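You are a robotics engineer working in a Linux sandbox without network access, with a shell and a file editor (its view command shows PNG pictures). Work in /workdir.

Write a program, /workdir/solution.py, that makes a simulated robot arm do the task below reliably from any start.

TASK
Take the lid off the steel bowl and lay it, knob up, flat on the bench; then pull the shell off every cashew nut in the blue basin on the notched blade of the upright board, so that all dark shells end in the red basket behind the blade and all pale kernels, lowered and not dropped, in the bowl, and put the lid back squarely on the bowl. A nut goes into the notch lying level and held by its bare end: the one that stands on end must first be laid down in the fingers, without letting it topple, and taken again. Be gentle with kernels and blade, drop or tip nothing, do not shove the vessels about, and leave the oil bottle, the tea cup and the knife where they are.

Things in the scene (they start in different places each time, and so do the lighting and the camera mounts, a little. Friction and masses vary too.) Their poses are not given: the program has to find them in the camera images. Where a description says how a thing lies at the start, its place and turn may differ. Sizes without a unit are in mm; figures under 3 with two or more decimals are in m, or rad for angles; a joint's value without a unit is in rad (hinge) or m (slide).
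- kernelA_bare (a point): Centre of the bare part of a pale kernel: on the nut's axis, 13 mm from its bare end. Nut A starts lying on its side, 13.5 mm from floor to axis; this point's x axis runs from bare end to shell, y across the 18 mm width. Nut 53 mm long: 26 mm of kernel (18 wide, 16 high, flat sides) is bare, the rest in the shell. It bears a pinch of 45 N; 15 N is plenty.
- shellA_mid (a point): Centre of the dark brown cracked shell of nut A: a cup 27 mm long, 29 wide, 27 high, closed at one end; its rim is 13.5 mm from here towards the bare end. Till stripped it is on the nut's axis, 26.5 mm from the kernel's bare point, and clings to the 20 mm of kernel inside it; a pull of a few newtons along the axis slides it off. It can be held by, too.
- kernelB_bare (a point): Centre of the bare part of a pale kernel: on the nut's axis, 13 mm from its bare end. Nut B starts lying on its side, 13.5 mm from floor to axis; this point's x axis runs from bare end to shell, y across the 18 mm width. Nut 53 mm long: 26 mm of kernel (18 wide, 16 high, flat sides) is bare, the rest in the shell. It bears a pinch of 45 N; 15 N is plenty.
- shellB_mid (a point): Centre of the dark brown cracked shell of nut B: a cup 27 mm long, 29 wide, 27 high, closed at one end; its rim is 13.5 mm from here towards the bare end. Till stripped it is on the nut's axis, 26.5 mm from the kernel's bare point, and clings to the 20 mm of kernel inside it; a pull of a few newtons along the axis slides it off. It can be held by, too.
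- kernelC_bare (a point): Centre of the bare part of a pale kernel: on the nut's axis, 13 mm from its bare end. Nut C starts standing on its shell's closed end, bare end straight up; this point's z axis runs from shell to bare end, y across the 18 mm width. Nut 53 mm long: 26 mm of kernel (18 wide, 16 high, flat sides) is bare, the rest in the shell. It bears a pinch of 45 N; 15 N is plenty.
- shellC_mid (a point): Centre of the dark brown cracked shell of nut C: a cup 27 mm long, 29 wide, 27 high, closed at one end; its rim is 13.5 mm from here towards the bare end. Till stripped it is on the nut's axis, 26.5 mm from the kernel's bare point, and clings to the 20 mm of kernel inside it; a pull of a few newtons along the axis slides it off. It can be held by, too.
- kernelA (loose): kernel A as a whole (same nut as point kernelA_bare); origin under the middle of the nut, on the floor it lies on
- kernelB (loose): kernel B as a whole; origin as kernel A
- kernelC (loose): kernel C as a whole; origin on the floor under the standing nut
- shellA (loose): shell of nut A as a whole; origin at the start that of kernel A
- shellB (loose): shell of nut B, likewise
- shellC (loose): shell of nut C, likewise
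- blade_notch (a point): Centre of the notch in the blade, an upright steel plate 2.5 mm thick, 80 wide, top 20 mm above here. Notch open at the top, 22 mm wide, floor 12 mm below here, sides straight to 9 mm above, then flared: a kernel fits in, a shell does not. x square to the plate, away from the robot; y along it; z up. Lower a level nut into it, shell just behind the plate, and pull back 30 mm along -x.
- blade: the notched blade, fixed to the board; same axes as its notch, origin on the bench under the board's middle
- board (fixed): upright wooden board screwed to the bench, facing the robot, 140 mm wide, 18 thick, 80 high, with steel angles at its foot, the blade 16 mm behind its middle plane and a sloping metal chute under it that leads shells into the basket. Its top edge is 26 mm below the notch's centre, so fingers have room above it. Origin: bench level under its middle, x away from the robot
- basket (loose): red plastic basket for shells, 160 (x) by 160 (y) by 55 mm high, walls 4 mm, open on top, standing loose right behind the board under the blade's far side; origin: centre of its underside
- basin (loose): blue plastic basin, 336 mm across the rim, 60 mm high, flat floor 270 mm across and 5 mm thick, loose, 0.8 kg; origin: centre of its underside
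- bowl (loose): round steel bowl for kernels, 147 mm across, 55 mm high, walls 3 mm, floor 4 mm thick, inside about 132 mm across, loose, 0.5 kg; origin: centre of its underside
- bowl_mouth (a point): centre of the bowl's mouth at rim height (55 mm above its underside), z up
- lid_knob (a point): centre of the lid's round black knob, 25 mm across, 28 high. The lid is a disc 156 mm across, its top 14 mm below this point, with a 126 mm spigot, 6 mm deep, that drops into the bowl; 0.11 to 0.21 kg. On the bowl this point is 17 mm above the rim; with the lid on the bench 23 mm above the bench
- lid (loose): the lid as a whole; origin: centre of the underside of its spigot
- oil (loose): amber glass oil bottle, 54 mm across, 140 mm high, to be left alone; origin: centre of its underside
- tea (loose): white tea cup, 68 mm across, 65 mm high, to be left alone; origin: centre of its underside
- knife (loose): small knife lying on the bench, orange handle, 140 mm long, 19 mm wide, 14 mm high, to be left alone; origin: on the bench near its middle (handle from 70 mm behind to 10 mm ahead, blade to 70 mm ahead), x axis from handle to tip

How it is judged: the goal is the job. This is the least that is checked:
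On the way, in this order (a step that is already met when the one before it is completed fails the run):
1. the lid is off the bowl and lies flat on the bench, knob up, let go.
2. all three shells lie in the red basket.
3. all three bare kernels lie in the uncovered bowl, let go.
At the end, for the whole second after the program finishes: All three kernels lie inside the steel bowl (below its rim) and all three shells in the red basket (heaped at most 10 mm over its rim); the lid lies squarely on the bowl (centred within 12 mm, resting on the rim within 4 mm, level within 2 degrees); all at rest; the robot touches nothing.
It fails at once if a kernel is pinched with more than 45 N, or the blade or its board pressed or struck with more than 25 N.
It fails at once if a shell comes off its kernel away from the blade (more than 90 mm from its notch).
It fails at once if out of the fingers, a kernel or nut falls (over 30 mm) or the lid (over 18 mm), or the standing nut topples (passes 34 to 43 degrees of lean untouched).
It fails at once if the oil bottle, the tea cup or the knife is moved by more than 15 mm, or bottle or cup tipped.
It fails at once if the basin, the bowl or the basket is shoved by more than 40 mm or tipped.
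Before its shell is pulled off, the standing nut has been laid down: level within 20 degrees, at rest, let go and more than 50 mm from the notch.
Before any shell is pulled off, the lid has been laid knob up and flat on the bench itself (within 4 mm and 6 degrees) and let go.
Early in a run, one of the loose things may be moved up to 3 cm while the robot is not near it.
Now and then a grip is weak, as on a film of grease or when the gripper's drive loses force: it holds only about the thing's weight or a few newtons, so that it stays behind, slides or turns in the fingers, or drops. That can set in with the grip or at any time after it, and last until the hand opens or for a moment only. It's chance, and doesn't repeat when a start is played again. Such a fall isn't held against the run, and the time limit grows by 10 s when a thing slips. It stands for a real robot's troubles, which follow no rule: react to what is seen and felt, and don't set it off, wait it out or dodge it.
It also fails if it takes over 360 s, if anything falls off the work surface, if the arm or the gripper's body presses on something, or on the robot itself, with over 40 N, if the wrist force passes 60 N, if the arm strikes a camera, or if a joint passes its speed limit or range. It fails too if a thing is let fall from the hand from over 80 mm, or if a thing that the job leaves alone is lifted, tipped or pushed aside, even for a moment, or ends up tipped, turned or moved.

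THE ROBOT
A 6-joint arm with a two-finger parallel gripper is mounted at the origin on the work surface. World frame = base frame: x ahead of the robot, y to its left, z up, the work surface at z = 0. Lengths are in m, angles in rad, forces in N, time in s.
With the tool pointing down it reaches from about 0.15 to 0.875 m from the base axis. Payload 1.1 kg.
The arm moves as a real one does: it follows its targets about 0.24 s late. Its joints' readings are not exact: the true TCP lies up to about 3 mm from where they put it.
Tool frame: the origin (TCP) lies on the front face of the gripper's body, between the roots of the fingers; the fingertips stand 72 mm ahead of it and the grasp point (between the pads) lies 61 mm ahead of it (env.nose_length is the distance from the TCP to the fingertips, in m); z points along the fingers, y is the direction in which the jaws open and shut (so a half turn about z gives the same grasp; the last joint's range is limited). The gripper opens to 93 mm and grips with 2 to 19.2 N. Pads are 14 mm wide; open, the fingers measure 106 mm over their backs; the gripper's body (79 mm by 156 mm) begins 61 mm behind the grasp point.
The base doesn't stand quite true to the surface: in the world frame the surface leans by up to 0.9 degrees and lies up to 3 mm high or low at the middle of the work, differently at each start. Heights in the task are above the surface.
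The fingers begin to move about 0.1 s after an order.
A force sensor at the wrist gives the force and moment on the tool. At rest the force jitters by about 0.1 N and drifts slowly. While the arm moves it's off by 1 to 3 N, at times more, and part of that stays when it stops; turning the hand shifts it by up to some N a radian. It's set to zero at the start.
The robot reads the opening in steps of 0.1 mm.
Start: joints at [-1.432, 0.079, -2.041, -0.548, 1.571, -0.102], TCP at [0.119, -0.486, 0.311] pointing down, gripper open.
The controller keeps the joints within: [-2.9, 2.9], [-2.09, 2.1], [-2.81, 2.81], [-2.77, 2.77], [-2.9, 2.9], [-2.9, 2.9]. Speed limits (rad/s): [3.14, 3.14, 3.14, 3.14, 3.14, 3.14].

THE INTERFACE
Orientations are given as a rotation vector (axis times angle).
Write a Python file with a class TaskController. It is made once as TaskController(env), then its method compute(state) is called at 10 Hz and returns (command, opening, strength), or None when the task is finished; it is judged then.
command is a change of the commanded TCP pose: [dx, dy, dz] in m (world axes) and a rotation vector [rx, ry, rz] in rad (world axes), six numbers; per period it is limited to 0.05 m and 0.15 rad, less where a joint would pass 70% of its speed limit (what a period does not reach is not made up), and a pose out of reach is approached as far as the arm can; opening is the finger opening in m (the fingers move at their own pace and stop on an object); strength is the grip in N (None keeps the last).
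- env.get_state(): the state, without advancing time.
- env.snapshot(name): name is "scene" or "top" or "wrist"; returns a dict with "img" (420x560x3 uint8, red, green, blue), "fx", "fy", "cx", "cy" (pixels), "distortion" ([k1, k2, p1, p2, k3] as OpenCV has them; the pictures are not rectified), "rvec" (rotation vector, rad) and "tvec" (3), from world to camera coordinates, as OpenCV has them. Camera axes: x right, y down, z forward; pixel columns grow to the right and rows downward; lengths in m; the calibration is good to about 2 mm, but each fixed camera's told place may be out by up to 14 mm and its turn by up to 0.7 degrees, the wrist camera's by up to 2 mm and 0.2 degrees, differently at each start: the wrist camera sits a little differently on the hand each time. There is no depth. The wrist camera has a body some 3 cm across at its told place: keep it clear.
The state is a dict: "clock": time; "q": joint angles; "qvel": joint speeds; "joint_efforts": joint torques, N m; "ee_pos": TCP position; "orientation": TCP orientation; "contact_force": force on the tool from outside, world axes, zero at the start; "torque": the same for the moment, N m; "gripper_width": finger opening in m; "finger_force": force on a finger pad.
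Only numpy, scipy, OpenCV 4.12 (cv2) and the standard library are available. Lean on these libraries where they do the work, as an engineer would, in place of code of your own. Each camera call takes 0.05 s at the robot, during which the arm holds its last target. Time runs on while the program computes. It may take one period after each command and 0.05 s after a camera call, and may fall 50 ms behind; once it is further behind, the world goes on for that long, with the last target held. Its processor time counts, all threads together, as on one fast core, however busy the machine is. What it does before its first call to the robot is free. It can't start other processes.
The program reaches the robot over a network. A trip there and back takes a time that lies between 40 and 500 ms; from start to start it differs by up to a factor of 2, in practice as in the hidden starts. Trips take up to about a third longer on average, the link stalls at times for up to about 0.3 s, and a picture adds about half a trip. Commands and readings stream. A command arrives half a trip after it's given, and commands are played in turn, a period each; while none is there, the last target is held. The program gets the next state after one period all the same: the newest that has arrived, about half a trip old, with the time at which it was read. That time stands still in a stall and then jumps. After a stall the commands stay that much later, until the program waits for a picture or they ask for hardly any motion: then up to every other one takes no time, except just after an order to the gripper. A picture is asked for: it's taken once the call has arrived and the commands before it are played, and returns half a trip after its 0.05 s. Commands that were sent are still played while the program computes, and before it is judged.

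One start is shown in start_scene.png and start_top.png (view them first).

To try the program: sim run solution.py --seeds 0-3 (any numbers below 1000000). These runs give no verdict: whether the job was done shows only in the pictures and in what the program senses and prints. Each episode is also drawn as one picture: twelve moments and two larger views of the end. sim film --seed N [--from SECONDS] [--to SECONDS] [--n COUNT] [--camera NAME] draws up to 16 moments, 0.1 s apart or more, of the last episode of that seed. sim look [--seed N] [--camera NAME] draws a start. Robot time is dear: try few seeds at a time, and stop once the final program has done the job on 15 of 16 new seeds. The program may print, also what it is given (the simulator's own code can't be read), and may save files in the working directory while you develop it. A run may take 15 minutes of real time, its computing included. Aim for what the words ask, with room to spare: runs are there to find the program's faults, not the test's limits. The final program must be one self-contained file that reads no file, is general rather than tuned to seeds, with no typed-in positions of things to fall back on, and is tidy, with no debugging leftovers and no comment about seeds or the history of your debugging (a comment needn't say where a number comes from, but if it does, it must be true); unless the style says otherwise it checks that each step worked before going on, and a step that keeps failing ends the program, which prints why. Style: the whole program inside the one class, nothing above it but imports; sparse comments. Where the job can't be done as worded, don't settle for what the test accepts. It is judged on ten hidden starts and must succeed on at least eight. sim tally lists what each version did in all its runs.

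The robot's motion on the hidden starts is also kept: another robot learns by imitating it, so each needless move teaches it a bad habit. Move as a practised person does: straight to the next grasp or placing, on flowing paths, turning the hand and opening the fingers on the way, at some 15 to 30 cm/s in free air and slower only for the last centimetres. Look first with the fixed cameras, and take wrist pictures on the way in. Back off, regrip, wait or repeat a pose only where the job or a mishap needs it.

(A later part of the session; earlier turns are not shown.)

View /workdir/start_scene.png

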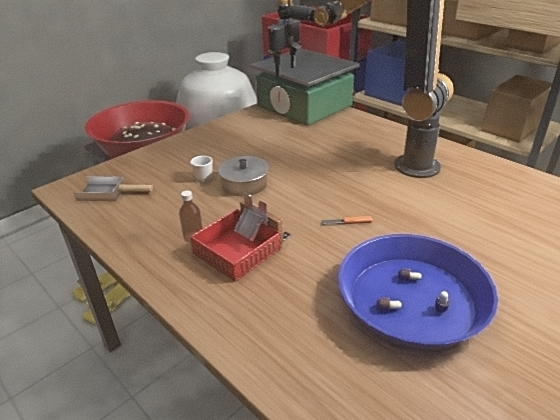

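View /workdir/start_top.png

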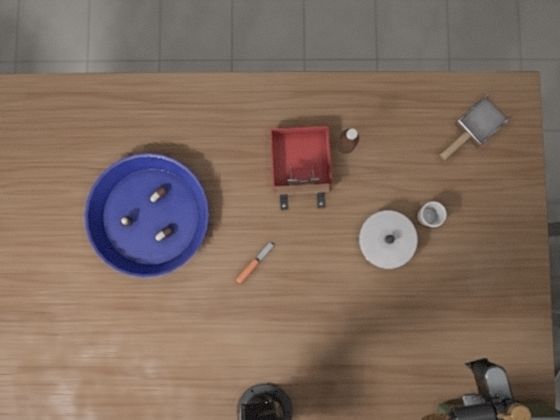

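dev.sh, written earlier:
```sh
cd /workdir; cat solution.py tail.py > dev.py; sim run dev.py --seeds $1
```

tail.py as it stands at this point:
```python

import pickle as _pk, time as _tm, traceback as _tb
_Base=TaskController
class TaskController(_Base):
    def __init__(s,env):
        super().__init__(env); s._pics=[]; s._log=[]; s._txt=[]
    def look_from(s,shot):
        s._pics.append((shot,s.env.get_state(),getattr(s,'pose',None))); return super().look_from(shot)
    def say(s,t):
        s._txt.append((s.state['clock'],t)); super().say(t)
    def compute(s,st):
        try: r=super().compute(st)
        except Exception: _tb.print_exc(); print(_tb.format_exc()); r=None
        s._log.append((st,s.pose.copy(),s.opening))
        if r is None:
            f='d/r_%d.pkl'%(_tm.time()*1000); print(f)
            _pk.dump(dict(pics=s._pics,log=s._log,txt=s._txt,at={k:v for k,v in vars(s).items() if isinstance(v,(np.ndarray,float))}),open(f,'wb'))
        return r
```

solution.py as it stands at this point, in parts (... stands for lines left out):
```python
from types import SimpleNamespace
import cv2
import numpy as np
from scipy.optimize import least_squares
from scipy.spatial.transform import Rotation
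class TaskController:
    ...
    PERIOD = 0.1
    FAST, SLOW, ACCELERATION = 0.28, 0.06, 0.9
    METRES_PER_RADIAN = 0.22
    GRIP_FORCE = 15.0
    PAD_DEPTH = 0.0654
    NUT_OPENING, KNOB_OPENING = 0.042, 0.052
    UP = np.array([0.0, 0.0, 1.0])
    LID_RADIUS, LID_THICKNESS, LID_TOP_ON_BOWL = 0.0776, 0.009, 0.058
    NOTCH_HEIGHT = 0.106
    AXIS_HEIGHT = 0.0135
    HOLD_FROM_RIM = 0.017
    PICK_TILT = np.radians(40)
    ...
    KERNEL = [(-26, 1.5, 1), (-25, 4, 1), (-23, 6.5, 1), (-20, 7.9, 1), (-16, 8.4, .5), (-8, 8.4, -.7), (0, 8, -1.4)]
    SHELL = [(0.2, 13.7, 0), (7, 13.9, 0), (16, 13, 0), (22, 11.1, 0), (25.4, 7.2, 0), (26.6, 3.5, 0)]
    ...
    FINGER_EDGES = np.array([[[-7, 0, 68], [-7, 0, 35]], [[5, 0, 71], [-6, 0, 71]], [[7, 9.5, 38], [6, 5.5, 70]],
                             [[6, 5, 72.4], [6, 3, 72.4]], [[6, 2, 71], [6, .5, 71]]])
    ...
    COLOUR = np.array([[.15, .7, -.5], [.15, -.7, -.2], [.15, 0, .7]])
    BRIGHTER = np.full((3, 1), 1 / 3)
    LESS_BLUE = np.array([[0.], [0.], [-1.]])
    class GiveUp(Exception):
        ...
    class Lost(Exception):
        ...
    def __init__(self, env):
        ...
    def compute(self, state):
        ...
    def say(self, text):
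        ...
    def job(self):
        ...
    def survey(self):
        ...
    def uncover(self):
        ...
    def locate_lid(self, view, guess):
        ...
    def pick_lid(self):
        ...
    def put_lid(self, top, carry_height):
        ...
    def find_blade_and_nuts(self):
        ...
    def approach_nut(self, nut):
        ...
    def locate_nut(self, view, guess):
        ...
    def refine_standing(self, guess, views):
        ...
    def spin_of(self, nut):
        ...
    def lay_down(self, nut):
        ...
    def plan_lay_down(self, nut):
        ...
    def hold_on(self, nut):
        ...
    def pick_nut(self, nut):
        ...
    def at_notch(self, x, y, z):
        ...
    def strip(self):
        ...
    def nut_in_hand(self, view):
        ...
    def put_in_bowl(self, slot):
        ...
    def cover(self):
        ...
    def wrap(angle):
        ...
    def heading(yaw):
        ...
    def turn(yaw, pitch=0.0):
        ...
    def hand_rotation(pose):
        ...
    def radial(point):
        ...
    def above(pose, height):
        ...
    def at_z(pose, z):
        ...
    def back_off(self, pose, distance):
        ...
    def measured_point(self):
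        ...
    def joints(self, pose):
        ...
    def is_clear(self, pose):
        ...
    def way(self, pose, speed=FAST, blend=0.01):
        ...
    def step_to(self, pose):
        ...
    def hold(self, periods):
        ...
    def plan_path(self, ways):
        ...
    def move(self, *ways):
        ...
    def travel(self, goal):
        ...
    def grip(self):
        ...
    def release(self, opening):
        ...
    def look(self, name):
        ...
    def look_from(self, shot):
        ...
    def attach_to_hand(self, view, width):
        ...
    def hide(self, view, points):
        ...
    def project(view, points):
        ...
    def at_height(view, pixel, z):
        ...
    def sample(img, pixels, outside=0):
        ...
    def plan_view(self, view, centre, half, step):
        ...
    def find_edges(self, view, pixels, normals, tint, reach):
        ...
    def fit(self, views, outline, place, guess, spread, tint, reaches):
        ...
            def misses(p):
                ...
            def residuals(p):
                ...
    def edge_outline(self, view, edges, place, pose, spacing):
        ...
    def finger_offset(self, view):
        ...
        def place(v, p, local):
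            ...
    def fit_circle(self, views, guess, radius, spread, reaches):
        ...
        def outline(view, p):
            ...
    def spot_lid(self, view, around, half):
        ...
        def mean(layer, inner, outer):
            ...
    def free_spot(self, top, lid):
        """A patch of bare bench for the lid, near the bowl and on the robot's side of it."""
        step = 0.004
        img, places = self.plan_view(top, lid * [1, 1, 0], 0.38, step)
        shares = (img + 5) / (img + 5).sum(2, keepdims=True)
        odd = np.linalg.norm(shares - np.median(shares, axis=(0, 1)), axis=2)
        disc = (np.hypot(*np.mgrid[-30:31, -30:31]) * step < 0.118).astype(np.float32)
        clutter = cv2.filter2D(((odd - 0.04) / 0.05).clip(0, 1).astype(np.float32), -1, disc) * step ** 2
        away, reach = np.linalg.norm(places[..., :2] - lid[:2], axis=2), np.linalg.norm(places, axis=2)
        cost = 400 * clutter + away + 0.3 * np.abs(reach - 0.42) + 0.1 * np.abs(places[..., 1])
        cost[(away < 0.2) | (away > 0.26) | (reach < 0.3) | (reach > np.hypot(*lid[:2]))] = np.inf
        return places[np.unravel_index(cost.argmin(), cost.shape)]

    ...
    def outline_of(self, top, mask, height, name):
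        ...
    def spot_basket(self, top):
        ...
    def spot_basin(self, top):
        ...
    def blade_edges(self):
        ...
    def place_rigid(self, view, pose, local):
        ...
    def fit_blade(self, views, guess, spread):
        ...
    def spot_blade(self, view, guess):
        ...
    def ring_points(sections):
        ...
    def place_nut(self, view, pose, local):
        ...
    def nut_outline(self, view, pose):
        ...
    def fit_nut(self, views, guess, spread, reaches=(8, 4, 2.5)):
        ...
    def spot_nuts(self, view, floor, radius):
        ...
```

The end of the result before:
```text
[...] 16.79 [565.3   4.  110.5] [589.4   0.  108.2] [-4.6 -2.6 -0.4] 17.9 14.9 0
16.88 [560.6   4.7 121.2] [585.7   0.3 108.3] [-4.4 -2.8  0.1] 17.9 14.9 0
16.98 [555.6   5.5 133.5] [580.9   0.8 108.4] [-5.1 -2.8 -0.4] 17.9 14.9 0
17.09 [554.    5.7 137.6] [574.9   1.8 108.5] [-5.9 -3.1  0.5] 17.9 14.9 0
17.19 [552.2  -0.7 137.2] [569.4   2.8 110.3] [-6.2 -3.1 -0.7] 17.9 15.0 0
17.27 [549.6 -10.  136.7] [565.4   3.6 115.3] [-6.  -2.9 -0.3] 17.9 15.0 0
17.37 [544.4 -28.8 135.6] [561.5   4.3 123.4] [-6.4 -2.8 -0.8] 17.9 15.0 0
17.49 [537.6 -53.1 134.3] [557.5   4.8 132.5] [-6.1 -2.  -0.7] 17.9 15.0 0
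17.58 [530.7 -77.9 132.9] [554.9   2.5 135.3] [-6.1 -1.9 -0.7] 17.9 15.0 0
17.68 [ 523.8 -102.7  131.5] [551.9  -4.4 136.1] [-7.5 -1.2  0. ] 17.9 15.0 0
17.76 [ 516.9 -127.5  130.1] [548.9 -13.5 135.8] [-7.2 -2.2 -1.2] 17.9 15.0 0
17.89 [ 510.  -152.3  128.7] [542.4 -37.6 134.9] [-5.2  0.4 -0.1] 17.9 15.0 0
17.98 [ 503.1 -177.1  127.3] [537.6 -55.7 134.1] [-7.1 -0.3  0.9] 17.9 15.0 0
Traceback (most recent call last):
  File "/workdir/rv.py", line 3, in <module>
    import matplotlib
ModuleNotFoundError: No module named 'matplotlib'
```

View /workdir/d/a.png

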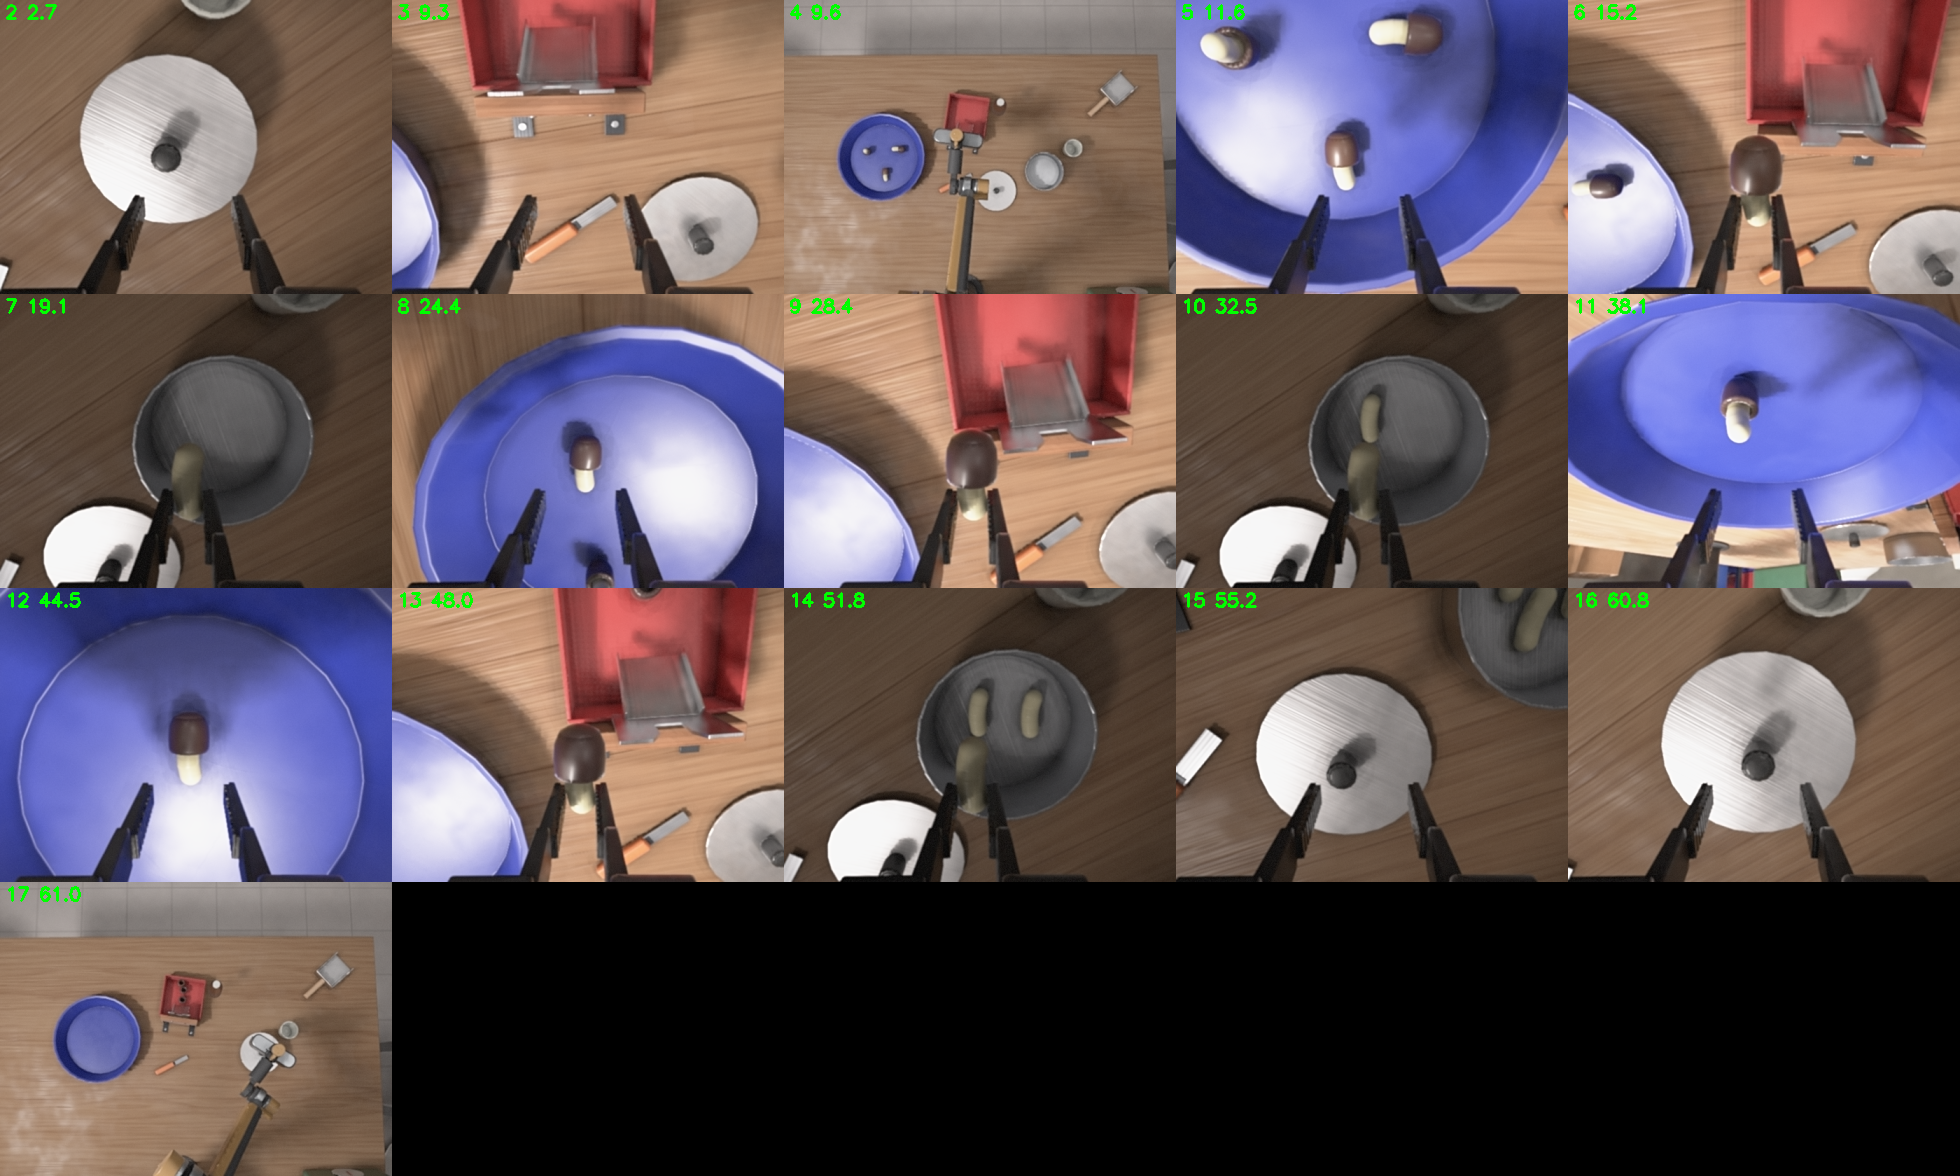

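```bash
cd /workdir; sed -i 's/^import pickle as _pk/np.set_printoptions(precision=4,suppress=True,linewidth=170)\n&/' tail.py; sed -i 's/ + 0.1 \* np.abs(places\[..., 1\])/ + 0.2 * np.abs(places[..., 1] - lid[1])/; s/0.3 \* np.abs(reach - 0.42) + //' solution.py; sh dev.sh 1-6 | grep -v blade
```

```text
seed 1: ran (67.21 s, 0.19 s of it while the program computed)
  peaks (forces smoothed over 0.04 s; joint_speed as a share of its limit): {'wrist_N': 24.62, 'joint_speed': 0.38}
  printed:
       2.8 s  lid [ 0.5186 -0.3175  0.0576] 1.00
       4.6 s  grip 0.0247 15.0 [ 0.5 -0.4  1.6]
      13.2 s  nut [ 0.4682  0.3457  0.0177  2.0318  0.0009 -1.1175  0.1965] 0.99 guess [ 0.461  0.358  0.017  1.92   0.    -1.     0.   ]
      15.1 s  grip 0.0179 15.0 [-0.2 -0.1  0.9]
      17.7 s  held [ 1.4  0.4 -0.7] [ 0.02 -0.   -0.42  0.09] 0.93
      28.0 s  nut [ 0.5727  0.3416  0.0183  2.8488 -0.0004 -1.0063 -0.0021] 0.96 guess [ 0.562  0.347  0.017  2.88   0.    -1.     0.   ]
      29.9 s  grip 0.0179 15.0 [0.3 0.1 1.2]
      33.0 s  held [0.9 0.3 0.8] [ 0.03 -0.02 -0.36 -0.01] 0.91
      39.3 s  standing [ 0.521   0.2618  0.0327 -0.      1.5709  0.3104  0.7884] 0.92
      39.3 s  standing [ 0.521   0.2619  0.0334 -0.      1.5709  0.7232  0.6884] spin 2.38
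      41.9 s  standing [ 0.521   0.2603  0.0315 -0.      1.5723  1.0274  0.6766] spin 2.56 0.88
      44.0 s  grip 0.0197 14.9 [ 0.5 -0.3  0.9]
      48.1 s  nut [ 0.5376  0.2857  0.0178 -0.9404 -0.0006  0.6396 -0.0809] 1.00 guess [ 0.536  0.286  0.019 -0.944  0.     0.     0.   ]
      49.8 s  grip 0.0179 15.0 [0.4 0.  1.3]
      51.8 s  held [ 0.8 -0.1 -0.2] [-0.01 -0.02  0.56 -0.15] 0.89
      59.1 s  lid [ 0.3139 -0.3024  0.0118] 1.00
      61.1 s  grip 0.0247 15.0 [ 0.4 -0.5  1.3]
      65.1 s  lid [ 0.5193 -0.3191  0.0579] 1.00
      65.1 s  done
    d/r_1799225083124.pkl
seed 2: ran (65.42 s, 0.18 s of it while the program computed)
  peaks (forces smoothed over 0.04 s; joint_speed as a share of its limit): {'wrist_N': 7.82, 'joint_speed': 0.45}
  printed:
       3.1 s  lid [ 0.5618 -0.2628  0.0543] 0.99
       5.1 s  grip 0.0246 15.0 [ 0.6 -0.8  1.7]
      12.8 s  nut [ 0.6259  0.2205  0.0189  0.9473  0.0005 -1.0582  0.1238] 0.96 guess [ 0.632  0.231  0.017  0.873  0.    -1.     0.   ]
      14.8 s  grip 0.0179 15.0 [ 0.4 -0.5  1.4]
      16.5 s  held [ 1.3 -0.5 -2.8] [0.   0.06 0.1  0.2 ] 0.83
      25.9 s  nut [ 0.5639  0.3078  0.0204  1.5478 -0.0003 -1.018   0.013 ] 1.00 guess [ 0.564  0.322  0.017  1.658  0.    -1.     0.   ]
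      28.0 s  grip 0.0179 14.9 [ 0.4 -0.4  1.3]
      30.2 s  held [ 1.4 -0.5 -0.9] [ 0.03  0.   -0.1  -0.27] 0.84
      36.8 s  standing [ 0.5316  0.2177  0.0337  0.      1.5707  0.0848 -0.4938] 0.29
      36.8 s  standing [0.5153 0.2149 0.0308 0.     1.5708 0.     0.    ] spin 3.14
      39.2 s  standing [ 0.5157  0.2096  0.0332 -0.      1.5706  0.1604 -1.8227] spin -1.66 0.94
      41.4 s  grip 0.0160 14.9 [ 0.6 -0.8  1. ]
      45.7 s  nut [ 0.5863  0.2173  0.0196 -1.0689 -0.0012  0.0256 -0.1568] 0.99 guess [ 0.585  0.218  0.021 -1.079  0.     0.     0.   ]
      47.6 s  grip 0.0159 15.0 [ 0.5 -0.5  1.4]
      49.4 s  held [ 1.  -0.2 -1.4] [ 0.   -0.05 -0.17 -0.51] 0.78
      56.7 s  lid [ 0.3745 -0.2668  0.0052] 1.00
      58.9 s  grip 0.0246 15.0 [ 0.6 -1.   1.5]
      63.0 s  lid [ 0.5632 -0.2641  0.0548] 1.00
      63.0 s  done
    d/r_1799225084968.pkl
seed 3: ran (61.26 s, 0.19 s of it while the program computed)
  peaks (forces smoothed over 0.04 s; joint_speed as a share of its limit): {'wrist_N': 19.38, 'joint_speed': 0.48}
  printed:
       2.6 s  lid [ 0.4669 -0.2734  0.0524] 1.00
       4.4 s  grip 0.0246 15.0 [ 0.6 -0.9  1.6]
      12.2 s  nut [ 0.4119  0.26    0.0147  0.478  -0.0006 -0.9898 -0.0678] 0.95 guess [ 0.414  0.264  0.017  0.524  0.    -1.     0.   ]
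      13.9 s  grip 0.0179 15.0 [-0.1 -0.7  1.2]
      15.7 s  held [ 1.3 -0.1 -0.2] [ 0.01 -0.03 -0.65 -0.43] 0.78
      24.2 s  nut [ 0.4453  0.1663  0.0146 -1.773   0.0011 -1.0075  0.2791] 0.90 guess [ 0.444  0.166  0.017 -1.745  0.    -1.     0.   ]
      25.9 s  grip 0.0179 14.9 [ 0.4 -0.5  1.4]
      28.2 s  held [2.2 0.4 6.8] [ 0.01  0.   -0.68 -0.3 ] 0.52
      34.2 s  standing [ 0.5073  0.2449  0.0314  0.      1.5711  1.3669 -0.2116] 1.00
      34.2 s  standing [ 0.5072  0.245   0.0328  0.      1.571   1.3329 -0.4538] spin -2.81
      36.8 s  standing [ 0.5076  0.2449  0.0298  0.      1.571   1.1576 -0.3925] spin -2.81 0.98
      38.6 s  grip 0.0195 15.0 [ 0.5 -0.4  1. ]
      42.8 s  nut [ 0.4756  0.1907  0.0146 -1.0242 -0.0002  0.8021 -0.054 ] 1.00 guess [ 0.474  0.192  0.017 -1.038  0.     0.     0.   ]
      44.5 s  grip 0.0179 15.0 [ 0.4 -0.5  1.2]
      46.3 s  held [ 1.1 -0.1 -1.8] [-0.04 -0.03  0.18 -0.17] 0.80
      53.5 s  lid [ 0.2666 -0.29    0.0006] 1.00
      55.2 s  grip 0.0246 15.0 [ 0.3 -0.8  1.6]
      59.3 s  lid [ 0.468  -0.2746  0.0523] 1.00
      59.3 s  done
    d/r_1799225086016.pkl
seed 4: ran (66.28 s, 0.19 s of it while the program computed)
  peaks (forces smoothed over 0.04 s; joint_speed as a share of its limit): {'wrist_N': 21.71, 'joint_speed': 0.48}
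  printed:
       2.6 s  lid [ 0.4944 -0.3146  0.0614] 1.00
       4.4 s  grip 0.0246 15.0 [ 0.6 -1.   2. ]
      12.5 s  nut [ 0.4449  0.2661  0.0207  1.7193  0.0012 -1.044   0.1823] 0.95 guess [ 0.445  0.272  0.021  1.658  0.    -1.     0.   ]
      14.3 s  grip 0.0179 15.0 [ 0.4 -0.4  1.6]
      16.5 s  held [ 1.9  0.  -0.8] [ 0.01  0.02 -0.32  0.4 ] 0.82
      27.0 s  nut [ 0.4953  0.3625  0.0206 -2.657  -0.0005 -0.9991 -0.03  ] 1.00 guess [ 0.495  0.359  0.021 -2.618  0.    -1.     0.   ]
      28.7 s  grip 0.0194 13.4 [ 0.4 -0.5  1.9]
      32.2 s  held [ 1.4 -2.9 -2.3] [ 0.14  0.08 -0.11  0.5 ] 0.75
      38.6 s  standing [ 0.5498  0.2735  0.0352 -0.      1.571   1.174   0.0183] 0.80
      38.6 s  standing [0.5496 0.2742 0.035  0.     1.5707 0.6768 0.5158] 0.94
      38.6 s  standing [ 0.55    0.2736  0.0346 -0.      1.571   0.9965  0.2279] spin 2.92
      41.4 s  standing [ 0.5504  0.2732  0.034  -0.      1.5711  1.1123  0.1647] spin 2.99 0.86
      43.1 s  grip 0.0179 14.9 [ 0.6 -0.7  1.4]
      47.2 s  nut [ 0.524   0.2684  0.0205 -0.9451 -0.0006  0.7213 -0.1517] 1.00 guess [ 0.522  0.271  0.021 -0.954  0.     0.     0.   ]
      48.9 s  grip 0.0179 15.0 [ 0.4 -0.4  1.7]
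      50.8 s  held [ 0.5  0.2 -2.8] [ 0.02  0.09 -0.18  0.47] 0.71
      58.3 s  lid [ 0.2859 -0.3171  0.0148] 1.00
      60.2 s  grip 0.0247 15.0 [ 0.3 -0.8  1.8]
      64.3 s  lid [ 0.4948 -0.3166  0.0616] 0.97
      64.3 s  done
    d/r_1799225085703.pkl
seed 5: ran (75.04 s, 0.17 s of it while the program computed)
  peaks (forces smoothed over 0.04 s; joint_speed as a share of its limit): {'wrist_N': 10.38, 'joint_speed': 0.42}
  printed:
       2.7 s  lid [ 0.4692 -0.3293  0.0528] 0.98
       4.6 s  grip 0.0246 15.0 [ 0.4 -0.8  1.9]
      13.5 s  nut [ 0.5598  0.3277  0.0211  1.9376  0.0003 -1.0522  0.1099] 0.99 guess [ 0.559  0.331  0.019  2.094  0.    -1.     0.   ]
      15.3 s  grip 0.0179 14.9 [ 0.4 -0.4  1.8]
      17.8 s  held [ 1.7 -0.   0.8] [ 0.03 -0.02 -0.56 -0.05] 0.91
      28.2 s  nut [ 0.505   0.231   0.0193 -3.1684  0.0009 -1.1861  0.1963] 1.00 guess [ 0.502  0.229  0.019 -3.054  0.    -1.     0.   ]
      30.2 s  grip 0.0179 15.0 [ 0.4 -0.3  1.7]
      33.4 s  held [ 2.5  0.2 -1.6] [ 0.01 -0.04 -0.74 -0.04] 0.85
      40.0 s  standing [ 0.4528  0.3141  0.0359 -0.      1.5704 -1.3813 -0.0595] 0.83
      40.0 s  standing [ 0.452   0.3128  0.0362  0.      1.5716 -0.6568  0.5944] 0.82
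      40.0 s  standing [ 0.4522  0.3135  0.0356 -0.      1.5724 -1.0293  0.4327] spin 0.40
      43.0 s  standing [ 0.452   0.3132  0.0357  0.      1.5726 -0.7838  0.5587] spin 0.62 0.84
      44.9 s  grip 0.0179 8.4 [ 0.4 -0.6  1.1]
      49.4 s  nut [ 0.4972  0.2869  0.0193 -3.0829  0.     -1.0114  0.002 ] 0.00 guess [ 0.524  0.249  0.023 -0.987  0.     0.     0.   ]
      56.3 s  grip 0.0005 0.0 [ 0.1 -0.6  1. ]
      59.7 s  held [-2.1  0.8 -0.3] [-0.03  0.01  0.    0.  ] 0.29
      67.2 s  lid [ 0.2673 -0.3306  0.0045] 1.00
      68.9 s  grip 0.0246 15.0 [ 0.3 -0.8  1.9]
      73.0 s  lid [ 0.47   -0.3309  0.0528] 1.00
      73.0 s  done
    d/r_1799225148991.pkl
seed 6: ran (65.08 s, 0.18 s of it while the program computed)
  peaks (forces smoothed over 0.04 s; joint_speed as a share of its limit): {'wrist_N': 15.76, 'joint_speed': 0.38}
  printed:
       2.6 s  lid [ 0.5418 -0.3454  0.0589] 1.00
       4.5 s  grip 0.0246 15.0 [ 0.4 -0.8  1.6]
      12.9 s  nut [ 0.5222  0.3855  0.0193 -1.6003  0.0016 -1.1184  0.3515] 0.97 guess [ 0.513  0.39   0.019 -1.484  0.    -1.     0.   ]
      14.6 s  grip 0.0179 15.0 [ 0.3 -0.4  1.6]
      17.3 s  held [ 0.7  0.  -0.5] [ 0.03 -0.01 -0.33 -0.13] 0.91
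      26.9 s  nut [ 0.4655  0.3054  0.0212  1.6744  0.001  -0.948   0.1871] 1.00 guess [ 0.456  0.319  0.019  1.658  0.    -1.     0.   ]
      28.7 s  grip 0.0179 15.0 [ 0.1 -0.5  1.2]
      31.2 s  held [ 2.2  0.1 -1.9] [-0.01  0.03  0.2   0.42] 0.85
      37.4 s  standing [ 0.584   0.2946  0.0358 -0.      1.571  -0.2851  0.6865] 0.97
      37.4 s  standing [ 0.5847  0.2931  0.0347  0.      1.5713 -0.0126  0.5252] 0.78
      37.4 s  standing [ 0.5833  0.2944  0.0369  0.      1.5708 -0.0992  0.7032] spin 1.43
      40.3 s  standing [ 0.5837  0.2942  0.0351  0.      1.5699 -0.1498  1.1368] spin 1.44 0.88
      42.2 s  grip 0.0192 14.9 [ 0.4 -0.7  1.3]
      46.1 s  nut [ 0.5206  0.292   0.02   -1.4429 -0.0006  0.6068 -0.0984] 1.00 guess [ 0.52   0.295  0.023 -1.424  0.     0.     0.   ]
      47.7 s  grip 0.0179 14.9 [-0.1 -0.7  1. ]
      50.0 s  held [ 0.8 -0.4 -1.9] [-0.01 -0.05  0.34 -0.15] 0.89
      57.4 s  lid [ 0.3463 -0.3588  0.0124] 1.00
      59.1 s  grip 0.0246 15.0 [ 0.1 -0.6  1.5]
      63.1 s  lid [ 0.5422 -0.347   0.0589] 0.99
      63.1 s  done
    d/r_1799225137536.pkl
seed 1 drawn, picture: /workdir/pics/film_18_1.png
seed 2 drawn, picture: /workdir/pics/film_18_2.png
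seed 3 drawn, picture: /workdir/pics/film_18_3.png
seed 4 drawn, picture: /workdir/pics/film_18_4.png
seed 5 drawn, picture: /workdir/pics/film_18_5.png
seed 6 drawn, picture: /workdir/pics/film_18_6.png
6 run
```

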